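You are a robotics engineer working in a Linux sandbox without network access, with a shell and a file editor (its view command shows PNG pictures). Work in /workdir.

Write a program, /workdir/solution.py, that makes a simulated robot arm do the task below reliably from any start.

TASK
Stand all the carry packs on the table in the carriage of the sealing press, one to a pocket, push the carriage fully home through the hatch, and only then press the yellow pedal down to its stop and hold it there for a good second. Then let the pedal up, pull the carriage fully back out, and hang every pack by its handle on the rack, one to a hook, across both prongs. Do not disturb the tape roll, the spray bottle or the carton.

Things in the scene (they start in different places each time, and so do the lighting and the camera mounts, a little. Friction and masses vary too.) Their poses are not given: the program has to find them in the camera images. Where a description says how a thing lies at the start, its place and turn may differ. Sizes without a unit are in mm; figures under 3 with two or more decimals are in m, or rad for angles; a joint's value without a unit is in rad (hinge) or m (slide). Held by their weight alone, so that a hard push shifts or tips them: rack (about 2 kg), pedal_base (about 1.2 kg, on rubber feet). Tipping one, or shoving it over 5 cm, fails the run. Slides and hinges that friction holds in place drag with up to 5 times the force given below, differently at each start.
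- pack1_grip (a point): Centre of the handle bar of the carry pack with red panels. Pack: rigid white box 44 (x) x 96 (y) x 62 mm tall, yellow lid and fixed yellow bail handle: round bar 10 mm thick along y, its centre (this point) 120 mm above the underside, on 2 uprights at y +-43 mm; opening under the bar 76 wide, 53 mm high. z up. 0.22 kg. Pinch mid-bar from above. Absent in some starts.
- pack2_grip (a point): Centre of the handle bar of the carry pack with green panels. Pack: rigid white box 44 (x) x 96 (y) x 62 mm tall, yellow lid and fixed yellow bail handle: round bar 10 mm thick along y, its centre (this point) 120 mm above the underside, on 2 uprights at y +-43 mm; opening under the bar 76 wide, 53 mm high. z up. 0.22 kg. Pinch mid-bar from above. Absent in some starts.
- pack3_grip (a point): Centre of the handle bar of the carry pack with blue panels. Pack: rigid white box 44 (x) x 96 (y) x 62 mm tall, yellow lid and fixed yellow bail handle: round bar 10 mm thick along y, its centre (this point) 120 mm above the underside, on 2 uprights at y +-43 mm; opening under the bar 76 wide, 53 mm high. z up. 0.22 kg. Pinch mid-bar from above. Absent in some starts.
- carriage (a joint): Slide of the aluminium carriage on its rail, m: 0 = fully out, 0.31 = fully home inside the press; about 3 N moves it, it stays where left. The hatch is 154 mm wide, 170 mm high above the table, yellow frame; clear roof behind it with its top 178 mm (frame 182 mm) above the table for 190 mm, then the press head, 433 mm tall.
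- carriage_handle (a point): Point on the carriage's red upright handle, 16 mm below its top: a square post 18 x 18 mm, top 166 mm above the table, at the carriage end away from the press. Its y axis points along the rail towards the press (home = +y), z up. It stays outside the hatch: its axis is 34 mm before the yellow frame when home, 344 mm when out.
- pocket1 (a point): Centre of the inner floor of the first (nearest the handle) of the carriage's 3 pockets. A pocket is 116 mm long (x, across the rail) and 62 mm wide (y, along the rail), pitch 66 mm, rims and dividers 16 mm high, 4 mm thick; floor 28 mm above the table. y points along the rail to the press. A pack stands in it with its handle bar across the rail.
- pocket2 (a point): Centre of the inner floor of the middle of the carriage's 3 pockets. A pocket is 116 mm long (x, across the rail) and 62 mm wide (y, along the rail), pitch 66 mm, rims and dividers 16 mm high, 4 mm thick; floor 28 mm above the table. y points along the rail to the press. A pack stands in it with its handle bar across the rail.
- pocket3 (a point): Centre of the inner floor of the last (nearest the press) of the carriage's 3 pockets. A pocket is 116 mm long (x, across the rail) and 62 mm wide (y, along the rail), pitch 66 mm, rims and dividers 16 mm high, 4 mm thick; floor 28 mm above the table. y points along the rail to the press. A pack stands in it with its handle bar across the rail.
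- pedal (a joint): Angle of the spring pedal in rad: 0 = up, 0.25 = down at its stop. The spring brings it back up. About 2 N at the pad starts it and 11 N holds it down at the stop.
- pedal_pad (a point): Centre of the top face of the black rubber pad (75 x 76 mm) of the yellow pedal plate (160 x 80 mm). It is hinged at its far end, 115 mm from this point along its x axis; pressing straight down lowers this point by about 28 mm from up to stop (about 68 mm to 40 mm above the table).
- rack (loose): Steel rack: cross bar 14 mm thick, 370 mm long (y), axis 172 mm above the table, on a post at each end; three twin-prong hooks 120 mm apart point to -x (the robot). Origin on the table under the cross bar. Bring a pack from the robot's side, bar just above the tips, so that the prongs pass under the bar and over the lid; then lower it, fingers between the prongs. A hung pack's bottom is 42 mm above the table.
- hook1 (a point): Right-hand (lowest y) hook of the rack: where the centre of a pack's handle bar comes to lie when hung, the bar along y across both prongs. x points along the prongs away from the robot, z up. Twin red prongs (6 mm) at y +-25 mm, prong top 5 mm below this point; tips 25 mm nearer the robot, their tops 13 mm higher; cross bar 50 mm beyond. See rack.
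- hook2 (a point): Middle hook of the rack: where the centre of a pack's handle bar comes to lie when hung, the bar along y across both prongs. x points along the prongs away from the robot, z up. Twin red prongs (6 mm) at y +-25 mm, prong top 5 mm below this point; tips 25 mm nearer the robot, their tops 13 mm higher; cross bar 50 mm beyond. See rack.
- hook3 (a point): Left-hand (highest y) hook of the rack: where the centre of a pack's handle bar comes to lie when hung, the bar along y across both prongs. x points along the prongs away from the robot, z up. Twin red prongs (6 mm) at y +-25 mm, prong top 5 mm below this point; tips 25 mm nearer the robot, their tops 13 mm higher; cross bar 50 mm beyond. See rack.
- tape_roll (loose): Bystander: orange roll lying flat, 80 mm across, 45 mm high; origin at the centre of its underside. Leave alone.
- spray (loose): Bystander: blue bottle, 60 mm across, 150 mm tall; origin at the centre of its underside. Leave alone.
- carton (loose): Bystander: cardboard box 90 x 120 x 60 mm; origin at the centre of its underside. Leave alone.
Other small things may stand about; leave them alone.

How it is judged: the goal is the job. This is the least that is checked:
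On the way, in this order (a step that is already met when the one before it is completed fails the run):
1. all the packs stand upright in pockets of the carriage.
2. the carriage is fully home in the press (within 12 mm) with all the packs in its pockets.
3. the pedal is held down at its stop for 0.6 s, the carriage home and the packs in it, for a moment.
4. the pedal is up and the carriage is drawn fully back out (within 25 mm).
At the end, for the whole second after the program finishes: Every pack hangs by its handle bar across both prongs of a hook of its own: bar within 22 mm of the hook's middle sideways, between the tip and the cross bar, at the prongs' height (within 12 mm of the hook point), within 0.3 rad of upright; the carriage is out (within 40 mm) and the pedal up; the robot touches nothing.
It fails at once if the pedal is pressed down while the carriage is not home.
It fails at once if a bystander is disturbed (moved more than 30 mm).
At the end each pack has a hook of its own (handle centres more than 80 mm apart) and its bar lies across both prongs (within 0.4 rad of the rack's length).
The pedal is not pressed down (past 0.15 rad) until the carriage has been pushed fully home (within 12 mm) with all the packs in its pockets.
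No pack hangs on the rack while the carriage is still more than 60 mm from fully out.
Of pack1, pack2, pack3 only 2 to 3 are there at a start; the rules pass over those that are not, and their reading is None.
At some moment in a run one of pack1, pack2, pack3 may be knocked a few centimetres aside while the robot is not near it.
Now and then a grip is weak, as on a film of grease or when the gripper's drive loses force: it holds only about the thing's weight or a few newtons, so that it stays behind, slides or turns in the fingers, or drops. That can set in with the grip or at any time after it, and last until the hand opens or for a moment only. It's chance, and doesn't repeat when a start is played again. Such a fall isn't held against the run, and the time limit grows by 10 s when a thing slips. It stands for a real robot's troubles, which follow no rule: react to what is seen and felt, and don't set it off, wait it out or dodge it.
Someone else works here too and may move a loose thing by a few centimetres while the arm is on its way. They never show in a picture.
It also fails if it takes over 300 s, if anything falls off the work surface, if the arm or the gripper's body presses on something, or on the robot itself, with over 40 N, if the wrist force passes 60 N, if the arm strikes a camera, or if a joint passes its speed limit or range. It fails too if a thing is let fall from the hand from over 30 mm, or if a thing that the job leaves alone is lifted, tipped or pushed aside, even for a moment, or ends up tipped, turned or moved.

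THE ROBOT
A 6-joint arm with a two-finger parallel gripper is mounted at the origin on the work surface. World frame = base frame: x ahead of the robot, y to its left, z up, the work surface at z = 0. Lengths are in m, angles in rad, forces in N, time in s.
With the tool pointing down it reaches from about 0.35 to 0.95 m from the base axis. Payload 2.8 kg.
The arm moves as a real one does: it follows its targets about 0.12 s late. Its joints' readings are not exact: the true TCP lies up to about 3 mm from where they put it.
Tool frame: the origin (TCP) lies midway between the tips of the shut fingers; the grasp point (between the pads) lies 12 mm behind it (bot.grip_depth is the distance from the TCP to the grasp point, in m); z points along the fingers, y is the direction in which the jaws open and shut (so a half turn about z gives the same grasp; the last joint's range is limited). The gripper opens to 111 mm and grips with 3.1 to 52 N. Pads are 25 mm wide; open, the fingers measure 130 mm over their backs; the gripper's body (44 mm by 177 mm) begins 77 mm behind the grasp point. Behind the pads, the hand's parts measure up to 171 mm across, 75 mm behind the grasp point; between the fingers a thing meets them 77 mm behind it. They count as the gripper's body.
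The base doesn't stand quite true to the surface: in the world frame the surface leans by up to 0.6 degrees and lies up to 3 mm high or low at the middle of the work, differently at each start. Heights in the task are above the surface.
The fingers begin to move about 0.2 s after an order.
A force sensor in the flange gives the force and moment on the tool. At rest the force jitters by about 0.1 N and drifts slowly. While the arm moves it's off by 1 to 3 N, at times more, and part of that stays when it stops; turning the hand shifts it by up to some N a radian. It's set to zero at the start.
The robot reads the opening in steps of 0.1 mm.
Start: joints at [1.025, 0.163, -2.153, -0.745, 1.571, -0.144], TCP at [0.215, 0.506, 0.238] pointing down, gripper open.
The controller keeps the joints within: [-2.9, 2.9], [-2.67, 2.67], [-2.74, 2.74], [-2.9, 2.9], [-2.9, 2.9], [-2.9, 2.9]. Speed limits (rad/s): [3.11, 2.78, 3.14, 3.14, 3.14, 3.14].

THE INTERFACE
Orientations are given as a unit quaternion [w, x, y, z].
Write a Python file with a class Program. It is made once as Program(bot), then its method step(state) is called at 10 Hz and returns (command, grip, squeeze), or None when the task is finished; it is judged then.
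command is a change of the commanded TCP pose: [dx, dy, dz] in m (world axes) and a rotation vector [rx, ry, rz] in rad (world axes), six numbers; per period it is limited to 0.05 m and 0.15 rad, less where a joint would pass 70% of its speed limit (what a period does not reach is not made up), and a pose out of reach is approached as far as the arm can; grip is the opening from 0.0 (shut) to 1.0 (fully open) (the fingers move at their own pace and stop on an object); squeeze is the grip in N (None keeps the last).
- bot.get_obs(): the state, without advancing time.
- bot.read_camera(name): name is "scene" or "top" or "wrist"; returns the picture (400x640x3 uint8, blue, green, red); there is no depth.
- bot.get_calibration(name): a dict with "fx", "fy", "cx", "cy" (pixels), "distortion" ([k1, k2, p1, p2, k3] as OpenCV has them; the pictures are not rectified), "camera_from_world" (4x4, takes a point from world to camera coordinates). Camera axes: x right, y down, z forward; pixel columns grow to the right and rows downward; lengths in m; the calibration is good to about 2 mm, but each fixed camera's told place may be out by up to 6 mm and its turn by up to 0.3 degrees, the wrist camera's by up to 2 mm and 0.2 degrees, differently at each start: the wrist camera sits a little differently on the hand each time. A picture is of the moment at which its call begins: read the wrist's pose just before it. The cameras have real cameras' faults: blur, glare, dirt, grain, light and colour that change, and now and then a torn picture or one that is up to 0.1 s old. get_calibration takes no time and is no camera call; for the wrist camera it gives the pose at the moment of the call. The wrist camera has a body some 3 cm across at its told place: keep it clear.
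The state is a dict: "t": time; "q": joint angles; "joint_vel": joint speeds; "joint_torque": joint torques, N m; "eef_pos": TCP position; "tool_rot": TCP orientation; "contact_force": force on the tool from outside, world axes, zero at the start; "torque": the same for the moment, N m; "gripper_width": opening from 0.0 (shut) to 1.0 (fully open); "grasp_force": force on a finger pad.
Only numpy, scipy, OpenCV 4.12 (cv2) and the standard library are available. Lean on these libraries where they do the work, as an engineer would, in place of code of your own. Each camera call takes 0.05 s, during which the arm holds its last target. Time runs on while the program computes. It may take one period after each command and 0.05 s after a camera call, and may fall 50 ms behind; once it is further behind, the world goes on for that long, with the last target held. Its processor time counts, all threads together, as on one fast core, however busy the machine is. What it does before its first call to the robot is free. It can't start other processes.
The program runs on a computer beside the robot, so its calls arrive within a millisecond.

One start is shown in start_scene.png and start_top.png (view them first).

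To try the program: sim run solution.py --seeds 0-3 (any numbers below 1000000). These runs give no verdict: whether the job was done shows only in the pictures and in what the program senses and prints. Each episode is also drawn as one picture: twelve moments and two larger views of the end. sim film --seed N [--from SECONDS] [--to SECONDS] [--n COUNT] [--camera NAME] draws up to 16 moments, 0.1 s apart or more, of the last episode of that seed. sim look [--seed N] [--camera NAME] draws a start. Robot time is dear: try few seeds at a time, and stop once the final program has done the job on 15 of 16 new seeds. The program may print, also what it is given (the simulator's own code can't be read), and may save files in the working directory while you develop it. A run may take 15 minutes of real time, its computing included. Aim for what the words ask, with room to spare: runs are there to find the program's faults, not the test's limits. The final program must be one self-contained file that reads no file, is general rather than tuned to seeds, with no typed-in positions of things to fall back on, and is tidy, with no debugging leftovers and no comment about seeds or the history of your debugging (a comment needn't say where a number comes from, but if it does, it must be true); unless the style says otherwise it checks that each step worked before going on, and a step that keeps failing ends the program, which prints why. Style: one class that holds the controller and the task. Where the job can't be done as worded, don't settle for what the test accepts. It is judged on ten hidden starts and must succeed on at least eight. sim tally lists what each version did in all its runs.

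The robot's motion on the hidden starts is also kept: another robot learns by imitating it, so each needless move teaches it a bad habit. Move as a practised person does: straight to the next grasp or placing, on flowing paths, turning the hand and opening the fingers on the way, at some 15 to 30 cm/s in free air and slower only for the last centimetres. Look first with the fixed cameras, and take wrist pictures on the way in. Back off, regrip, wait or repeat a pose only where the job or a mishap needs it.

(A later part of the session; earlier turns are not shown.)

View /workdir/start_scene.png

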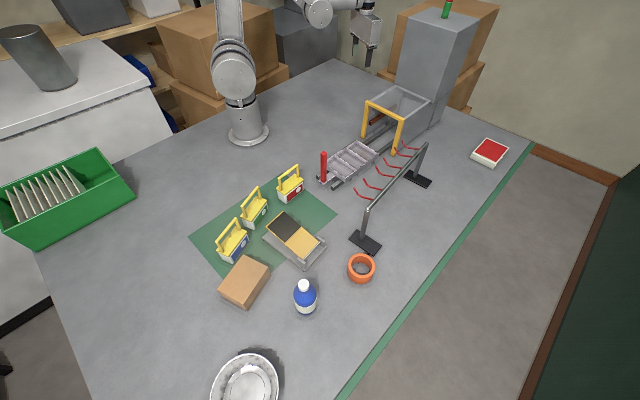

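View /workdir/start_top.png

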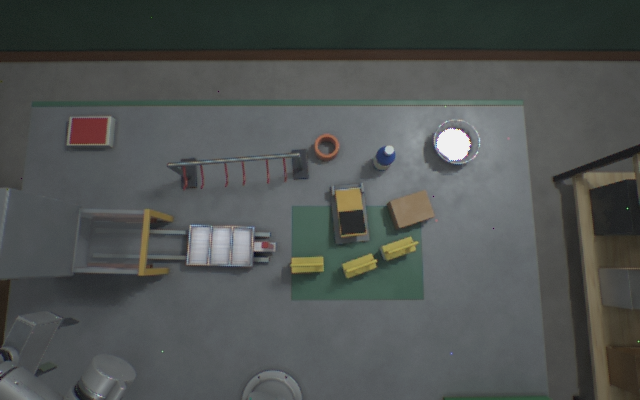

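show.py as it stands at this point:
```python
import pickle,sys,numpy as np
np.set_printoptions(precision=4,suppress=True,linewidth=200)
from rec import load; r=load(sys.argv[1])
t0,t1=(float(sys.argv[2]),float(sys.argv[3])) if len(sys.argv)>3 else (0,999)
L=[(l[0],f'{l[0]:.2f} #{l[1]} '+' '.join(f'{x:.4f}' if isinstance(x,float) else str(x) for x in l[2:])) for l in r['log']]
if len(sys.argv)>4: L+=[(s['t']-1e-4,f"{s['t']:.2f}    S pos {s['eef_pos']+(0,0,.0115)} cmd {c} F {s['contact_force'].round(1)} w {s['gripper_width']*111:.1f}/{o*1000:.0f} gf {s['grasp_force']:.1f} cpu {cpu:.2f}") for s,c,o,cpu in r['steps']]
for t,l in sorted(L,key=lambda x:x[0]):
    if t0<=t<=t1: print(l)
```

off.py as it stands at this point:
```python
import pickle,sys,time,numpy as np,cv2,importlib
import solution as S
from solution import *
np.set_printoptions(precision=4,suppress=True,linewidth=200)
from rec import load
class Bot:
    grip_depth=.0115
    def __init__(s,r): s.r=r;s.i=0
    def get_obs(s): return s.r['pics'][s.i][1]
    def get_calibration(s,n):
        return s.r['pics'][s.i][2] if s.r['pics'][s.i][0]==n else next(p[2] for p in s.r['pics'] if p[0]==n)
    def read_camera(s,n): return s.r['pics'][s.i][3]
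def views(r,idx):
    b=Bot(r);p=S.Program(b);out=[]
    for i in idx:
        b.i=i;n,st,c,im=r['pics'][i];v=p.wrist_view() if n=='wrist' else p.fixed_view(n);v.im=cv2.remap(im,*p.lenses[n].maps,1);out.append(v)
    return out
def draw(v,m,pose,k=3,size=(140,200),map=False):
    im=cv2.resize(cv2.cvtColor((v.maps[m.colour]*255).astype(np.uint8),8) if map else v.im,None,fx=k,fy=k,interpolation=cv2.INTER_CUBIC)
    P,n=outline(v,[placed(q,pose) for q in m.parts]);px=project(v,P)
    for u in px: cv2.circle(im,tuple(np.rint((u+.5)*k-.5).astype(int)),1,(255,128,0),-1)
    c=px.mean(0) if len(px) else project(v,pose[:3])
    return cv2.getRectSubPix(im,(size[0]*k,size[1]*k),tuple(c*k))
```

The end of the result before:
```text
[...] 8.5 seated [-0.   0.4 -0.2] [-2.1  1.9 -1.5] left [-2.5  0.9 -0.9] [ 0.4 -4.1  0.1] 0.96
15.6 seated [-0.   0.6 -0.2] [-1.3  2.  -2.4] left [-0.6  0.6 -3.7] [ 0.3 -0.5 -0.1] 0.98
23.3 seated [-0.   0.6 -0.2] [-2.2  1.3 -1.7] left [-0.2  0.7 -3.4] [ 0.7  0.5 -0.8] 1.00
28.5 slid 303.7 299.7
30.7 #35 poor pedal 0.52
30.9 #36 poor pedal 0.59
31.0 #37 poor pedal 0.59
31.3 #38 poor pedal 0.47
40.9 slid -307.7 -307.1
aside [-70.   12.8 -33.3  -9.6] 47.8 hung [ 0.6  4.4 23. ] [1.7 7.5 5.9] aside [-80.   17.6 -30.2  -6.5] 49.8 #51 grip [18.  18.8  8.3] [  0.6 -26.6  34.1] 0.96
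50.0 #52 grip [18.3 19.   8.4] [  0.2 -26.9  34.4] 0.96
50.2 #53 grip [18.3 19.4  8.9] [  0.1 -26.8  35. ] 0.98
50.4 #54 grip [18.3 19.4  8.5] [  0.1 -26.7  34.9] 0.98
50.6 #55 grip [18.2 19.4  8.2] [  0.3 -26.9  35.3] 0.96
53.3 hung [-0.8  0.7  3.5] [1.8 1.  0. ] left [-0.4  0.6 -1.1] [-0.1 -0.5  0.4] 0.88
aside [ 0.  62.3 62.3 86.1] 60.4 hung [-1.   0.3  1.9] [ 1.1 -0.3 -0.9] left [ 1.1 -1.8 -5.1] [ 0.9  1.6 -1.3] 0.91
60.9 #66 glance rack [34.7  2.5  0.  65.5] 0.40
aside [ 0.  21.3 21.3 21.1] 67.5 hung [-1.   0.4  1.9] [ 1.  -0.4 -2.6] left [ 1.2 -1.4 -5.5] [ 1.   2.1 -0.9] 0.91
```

```bash
cd /workdir; python3 show.py 11 43.6 49.5 s | cut -c1-170; cat > ov.py <<'E'
from off import *
ims=[]
for a in sys.argv[1:]:
    seed,i=map(int,a.split(':'));r=load(seed);v=views(r,[i])[0];im=v.im.copy();mp=None
    for l in r['log']:
        if l[1]==i and l[2]=='watch':
            m={m.name:m for m in(PACK,POST,RACK,PEDAL)}[l[3]];mp=cv2.cvtColor((v.maps[m.colour]*255).astype(np.uint8),8);mp[v.blocked>0]=(80,0,0)
            P,n=outline(v,[placed(q,l[4]) for q in m.parts])
            for u in project(v,P):
                for x in(im,mp): cv2.circle(x,tuple(np.rint(u).astype(int)),1,(0,0,255) if x is mp else (255,128,0),-1)
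            cv2.putText(im,f'{a} {l[5]:.2f}',(5,20),0,.6,(255,255,0),2)
    ims.append(np.hstack([im,mp if mp is not None else im*0]))
cv2.imwrite('a.png',np.vstack(ims))
E
python3 ov.py 2:35 2:39 11:38 4:7 0:42
```

View /workdir/a.png

```text
43.67    S pos [0.4712 0.1384 0.1374] cmd [ 0.4706  0.1369  0.137  -0.0618  0.      0.    ] F [-2.4  1.6  0.9] w 16.7/0 gf 0.0 cpu 0.00
43.77    S pos [0.471  0.1382 0.1373] cmd [ 0.4706  0.1369  0.142  -0.0618  0.      0.    ] F [-1.6  1.7  2.3] w 9.4/0 gf 22.0 cpu 0.00
43.77 #45 picked 0.0094 [ 0.0004  0.0013 -0.0057  0.0018 -0.001  -0.0004]
43.87    S pos [0.4709 0.1382 0.1373] cmd [ 0.4706  0.1369  0.1487 -0.0618  0.      0.    ] F [-2.1  1.5 -2.1] w 9.4/0 gf 22.0 cpu 0.00
43.97    S pos [0.4698 0.1381 0.1394] cmd [ 0.4706  0.1369  0.1647 -0.0618  0.      0.    ] F [-1.7  2.  -2.8] w 9.4/0 gf 22.0 cpu 0.00
43.97 #45 aside -0.0700 0.0128 -0.0333 -0.0096
44.07    S pos [0.4664 0.1377 0.1447] cmd [ 0.4737  0.1385  0.1809 -0.1035  0.      0.    ] F [-1.5  2.  -3.1] w 9.4/0 gf 22.0 cpu 0.00
44.17    S pos [0.4659 0.1376 0.1578] cmd [ 0.4801  0.1418  0.2005 -0.1887  0.      0.    ] F [-2.7  1.  -2.8] w 9.4/0 gf 22.0 cpu 0.00
44.27    S pos [0.4704 0.1382 0.1764] cmd [ 0.4898  0.1467  0.2159 -0.3171  0.      0.    ] F [-2.4  2.2 -1.5] w 9.4/0 gf 22.0 cpu 0.00
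44.37    S pos [0.4776 0.1395 0.196 ] cmd [ 0.4996  0.1516  0.231  -0.4471  0.      0.    ] F [-2.5  1.6 -2.1] w 9.4/0 gf 22.0 cpu 0.00
44.47    S pos [0.4873 0.1436 0.2137] cmd [ 0.5094  0.1566  0.2462 -0.5771  0.      0.    ] F [-2.3  2.9 -1.6] w 9.4/0 gf 22.0 cpu 0.00
44.57    S pos [0.4968 0.1484 0.2279] cmd [ 0.5191  0.1615  0.2614 -0.7071  0.      0.    ] F [-3.   2.4 -0.6] w 9.4/0 gf 22.0 cpu 0.00
44.67    S pos [0.5064 0.1533 0.242 ] cmd [ 0.5289  0.1665  0.2766 -0.8371  0.      0.    ] F [-2.   3.  -1.8] w 9.4/0 gf 22.0 cpu 0.00
44.77    S pos [0.5163 0.1581 0.2569] cmd [ 0.5387  0.1714  0.2918 -0.9671  0.      0.    ] F [-1.7  3.4 -2.3] w 9.4/0 gf 22.0 cpu 0.00
44.87    S pos [0.5262 0.163  0.2721] cmd [ 0.5486  0.1763  0.3073 -1.0971  0.      0.    ] F [-1.4  2.9 -1.7] w 9.4/0 gf 22.0 cpu 0.08
44.87 #46 grip [-0.0006 -0.0013  0.0036] [-0.005   0.0026 -0.0141] 0.9688
44.87 #46 watch rack [0.6485 0.1509 0.1591 0.0899 0.     0.    ] 0.9517
45.02    S pos [0.5382 0.1689 0.2905] cmd [ 0.5584  0.1817  0.3108 -1.2099  0.      0.    ] F [-1.9  2.8 -2.1] w 9.4/0 gf 22.0 cpu 0.08
45.02 #47 grip [-0.0005 -0.0013  0.0032] [-0.0012  0.0002 -0.0177] 1.0000
45.02 #47 watch rack [0.6486 0.1516 0.1589 0.0908 0.     0.    ] 0.9795
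45.17    S pos [0.5483 0.1738 0.307 ] cmd [ 0.5669  0.1866  0.3001 -1.3055  0.      0.    ] F [-1.6  3.4 -1.9] w 9.4/0 gf 22.0 cpu 0.00
45.27    S pos [0.5564 0.1781 0.3135] cmd [ 0.574   0.191   0.275  -1.3837  0.      0.    ] F [-1.3  4.   1. ] w 9.4/0 gf 22.0 cpu 0.07
45.27 #48 grip [-0.0004 -0.0016  0.0032] [ 0.001   0.0011 -0.0138] 0.9375
45.27 #48 watch rack [0.6489 0.1522 0.1589 0.0935 0.     0.    ] 0.9821
45.42    S pos [0.5643 0.1835 0.2994] cmd [ 0.5786  0.1935  0.251  -1.4419  0.      0.    ] F [-2.   2.8 -0.6] w 9.4/0 gf 22.0 cpu 0.00
45.52    S pos [0.5746 0.1878 0.2865] cmd [ 0.5812  0.195   0.2311 -1.4737  0.      0.    ] F [1.1 4.  2.2] w 9.4/0 gf 22.0 cpu 0.05
45.52 #49 grip [-0.0001 -0.0011  0.0034] [ 0.0017  0.0002 -0.0104] 0.9677
45.52 #49 watch rack [0.6491 0.1525 0.1591 0.0928 0.     0.    ] 0.9870
45.67    S pos [0.5786 0.1906 0.2525] cmd [ 0.5817  0.1954  0.2151 -1.4792  0.      0.    ] F [-0.7  4.1 -2.2] w 9.4/0 gf 22.0 cpu 0.00
45.77    S pos [0.5819 0.1921 0.2387] cmd [ 0.5819  0.1957  0.2023 -1.4785  0.      0.    ] F [-1.2  4.  -0.6] w 9.4/0 gf 22.0 cpu 0.04
45.77 #50 grip [-0.0004 -0.0014  0.0024] [ 0.001  -0.0037 -0.0077] 0.9688
45.77 #50 watch rack [0.6504 0.1526 0.1543 0.0848 0.     0.    ] 0.9872
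45.92    S pos [0.5822 0.1928 0.2176] cmd [ 0.5847  0.1962  0.1944 -1.4781  0.     -0.0276] F [-1.2  4.2 -1.3] w 9.4/0 gf 22.0 cpu 0.00
46.02    S pos [0.5831 0.1937 0.2084] cmd [ 0.5902  0.1969  0.1916 -1.4779  0.     -0.0828] F [1.3 4.8 1.1] w 9.4/0 gf 22.0 cpu 0.00
46.12    S pos [0.5826 0.1939 0.1965] cmd [ 0.5965  0.1991  0.1915 -1.4779  0.     -0.1494] F [-0.6  4.4 -0.8] w 9.4/0 gf 22.0 cpu 0.00
46.22    S pos [0.5864 0.1955 0.1912] cmd [ 0.5998  0.2036  0.1914 -1.4779  0.     -0.1885] F [-0.2  3.8 -1.3] w 9.4/0 gf 22.0 cpu 0.00
46.32    S pos [0.5928 0.1981 0.1919] cmd [ 0.6003  0.2106  0.1914 -1.4779  0.     -0.2   ] F [ 0.2  4.  -1.1] w 9.4/0 gf 22.0 cpu 0.00
46.42    S pos [0.5973 0.2011 0.1924] cmd [ 0.5996  0.2185  0.1914 -1.4779  0.     -0.2   ] F [ 1.3  3.9 -1.5] w 9.4/0 gf 22.0 cpu 0.00
46.52    S pos [0.5979 0.2072 0.1916] cmd [ 0.5988  0.2265  0.1914 -1.4779  0.     -0.2   ] F [ 1.1  4.  -1.2] w 9.4/0 gf 22.0 cpu 0.00
46.62    S pos [0.597  0.2159 0.1917] cmd [ 0.5981  0.2345  0.1914 -1.4779  0.     -0.2   ] F [ 1.5  4.2 -1. ] w 9.4/0 gf 22.0 cpu 0.00
46.72    S pos [0.5966 0.2244 0.1926] cmd [ 0.5973  0.2424  0.1914 -1.4779  0.     -0.2   ] F [ 1.7 -0.9 -0.2] w 9.4/0 gf 22.0 cpu 0.00
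46.82    S pos [0.5962 0.2325 0.1928] cmd [ 0.5966  0.2504  0.1914 -1.4779  0.     -0.2   ] F [ 0.2 -0.6 -0.1] w 9.4/0 gf 22.0 cpu 0.00
46.92    S pos [0.5954 0.241  0.1925] cmd [ 0.5959  0.2584  0.1914 -1.4779  0.     -0.2   ] F [ 0.3  0.4 -0.7] w 9.4/0 gf 22.0 cpu 0.00
47.02    S pos [0.5945 0.2494 0.1922] cmd [ 0.5981  0.2644  0.1912 -1.4779  0.     -0.187 ] F [ 0.6 -1.2 -0.9] w 9.4/0 gf 22.0 cpu 0.00
47.12    S pos [0.5939 0.2574 0.192 ] cmd [ 0.6038  0.268   0.1906 -1.4779  0.     -0.1585] F [ 0.7 -0.5  0.7] w 9.4/0 gf 22.0 cpu 0.00
47.22    S pos [0.5943 0.2634 0.1907] cmd [ 0.6132  0.2694  0.1898 -1.4779  0.     -0.1144] F [ 0.1 -0.5 -2.9] w 9.4/0 gf 22.0 cpu 0.00
47.32    S pos [0.6029 0.2697 0.1931] cmd [ 0.6231  0.2703  0.1889 -1.4779  0.     -0.0677] F [-0.6  4.5 -2.2] w 9.4/0 gf 22.0 cpu 0.00
47.42    S pos [0.6127 0.2733 0.1938] cmd [ 0.6312  0.271   0.1864 -1.4779  0.     -0.0296] F [-3.6  5.5 -2.6] w 9.4/0 gf 22.1 cpu 0.00
47.52    S pos [0.6225 0.2742 0.1923] cmd [ 0.636   0.2715  0.1808 -1.4779  0.     -0.007 ] F [-3.4  6.  -1.3] w 9.4/0 gf 22.0 cpu 0.00
47.62    S pos [0.6311 0.2751 0.1897] cmd [ 0.6375  0.2716  0.1733 -1.4779  0.      0.    ] F [-1.8  5.6 -0.8] w 9.4/0 gf 22.0 cpu 0.00
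47.72    S pos [0.6366 0.2756 0.1845] cmd [ 0.6375  0.2716  0.1664 -1.4779  0.      0.    ] F [-0.6  4.  -0.8] w 9.4/0 gf 22.0 cpu 0.00
47.82    S pos [0.6401 0.2763 0.1786] cmd [ 0.64    0.2762  0.181  -1.4779  0.      0.    ] F [1.7 7.5 5.9] w 9.4/0 gf 22.0 cpu 0.00
47.82 #50 hung [0.0006 0.0044 0.023  0.0014 0.0085 0.0017] [1.7133 7.5343 5.9472]
47.92    S pos [0.6401 0.2754 0.1722] cmd [ 0.6395  0.2761  0.1851 -1.4779  0.      0.    ] F [ 2.   6.3 -0.9] w 9.4/0 gf 22.0 cpu 0.00
48.02    S pos [0.6378 0.2758 0.1722] cmd [ 0.6365  0.2758  0.1891 -1.4779  0.      0.    ] F [ 1.8  5.3 -0.4] w 9.4/0 gf 22.0 cpu 0.00
48.12    S pos [0.6369 0.2766 0.1784] cmd [ 0.6313  0.2754  0.1909 -1.4779  0.      0.    ] F [-0.4  4.3 -2.4] w 9.4/0 gf 22.0 cpu 0.00
48.22    S pos [0.6372 0.2769 0.1876] cmd [ 0.6243  0.2747  0.1909 -1.4779  0.      0.    ] F [-0.3  4.3 -2.3] w 9.4/0 gf 22.0 cpu 0.00
48.32    S pos [0.6343 0.2764 0.1932] cmd [ 0.6174  0.2741  0.1909 -1.4779  0.      0.    ] F [ 0.3  4.  -4.7] w 9.4/0 gf 22.0 cpu 0.00
48.42    S pos [0.625  0.275  0.1914] cmd [ 0.6104  0.2734  0.1909 -1.4779  0.      0.    ] F [ 0.1  3.8 -1.8] w 9.4/0 gf 22.0 cpu 0.00
48.52    S pos [0.6178 0.2745 0.1912] cmd [ 0.6034  0.2728  0.1909 -1.4779  0.      0.    ] F [-0.   4.2 -1.7] w 9.4/0 gf 22.0 cpu 0.00
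48.62    S pos [0.6109 0.2739 0.1913] cmd [ 0.5965  0.2721  0.1909 -1.4779  0.      0.    ] F [ 0.4  4.4 -0.6] w 9.4/0 gf 22.0 cpu 0.00
48.72    S pos [0.604  0.2732 0.1913] cmd [ 0.5895  0.2715  0.1909 -1.4779  0.      0.    ] F [-0.   3.6 -1.6] w 9.4/0 gf 22.0 cpu 0.00
48.82    S pos [0.5971 0.2725 0.1914] cmd [ 0.5825  0.2708  0.1909 -1.4779  0.      0.    ] F [-1.   4.3 -1.3] w 9.4/0 gf 22.0 cpu 0.00
48.92    S pos [0.5905 0.2719 0.1918] cmd [ 0.5773  0.2703  0.1909 -1.4779  0.      0.    ] F [ 3.9  4.3 -0.7] w 9.4/0 gf 22.4 cpu 0.00
49.02    S pos [0.5842 0.2713 0.1923] cmd [ 0.5744  0.2701  0.2002 -1.4779  0.      0.    ] F [ 3.6  4.2 -1.1] w 9.4/0 gf 22.0 cpu 0.01
49.02 #50 aside -0.0800 0.0176 -0.0302 -0.0065
49.12    S pos [0.5785 0.2707 0.1929] cmd [ 0.5739  0.27    0.2189 -1.4779  0.      0.    ] F [ 3.1  4.6 -3.2] w 9.4/0 gf 22.0 cpu 0.00
49.22    S pos [0.5757 0.2705 0.2001] cmd [ 0.5739  0.27    0.2469 -1.4779  0.      0.    ] F [ 3.6  4.  -2.5] w 9.4/0 gf 22.0 cpu 0.00
49.32    S pos [0.5708 0.2691 0.2129] cmd [ 0.5739  0.27    0.2749 -1.4779  0.      0.    ] F [ 2.5  3.7 -3.8] w 9.4/0 gf 22.0 cpu 0.00
49.42    S pos [0.5712 0.2693 0.239 ] cmd [ 0.5742  0.2677  0.3006 -1.4779  0.      0.    ] F [ 1.5  2.6 -2.3] w 9.4/0 gf 21.9 cpu 0.00
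```

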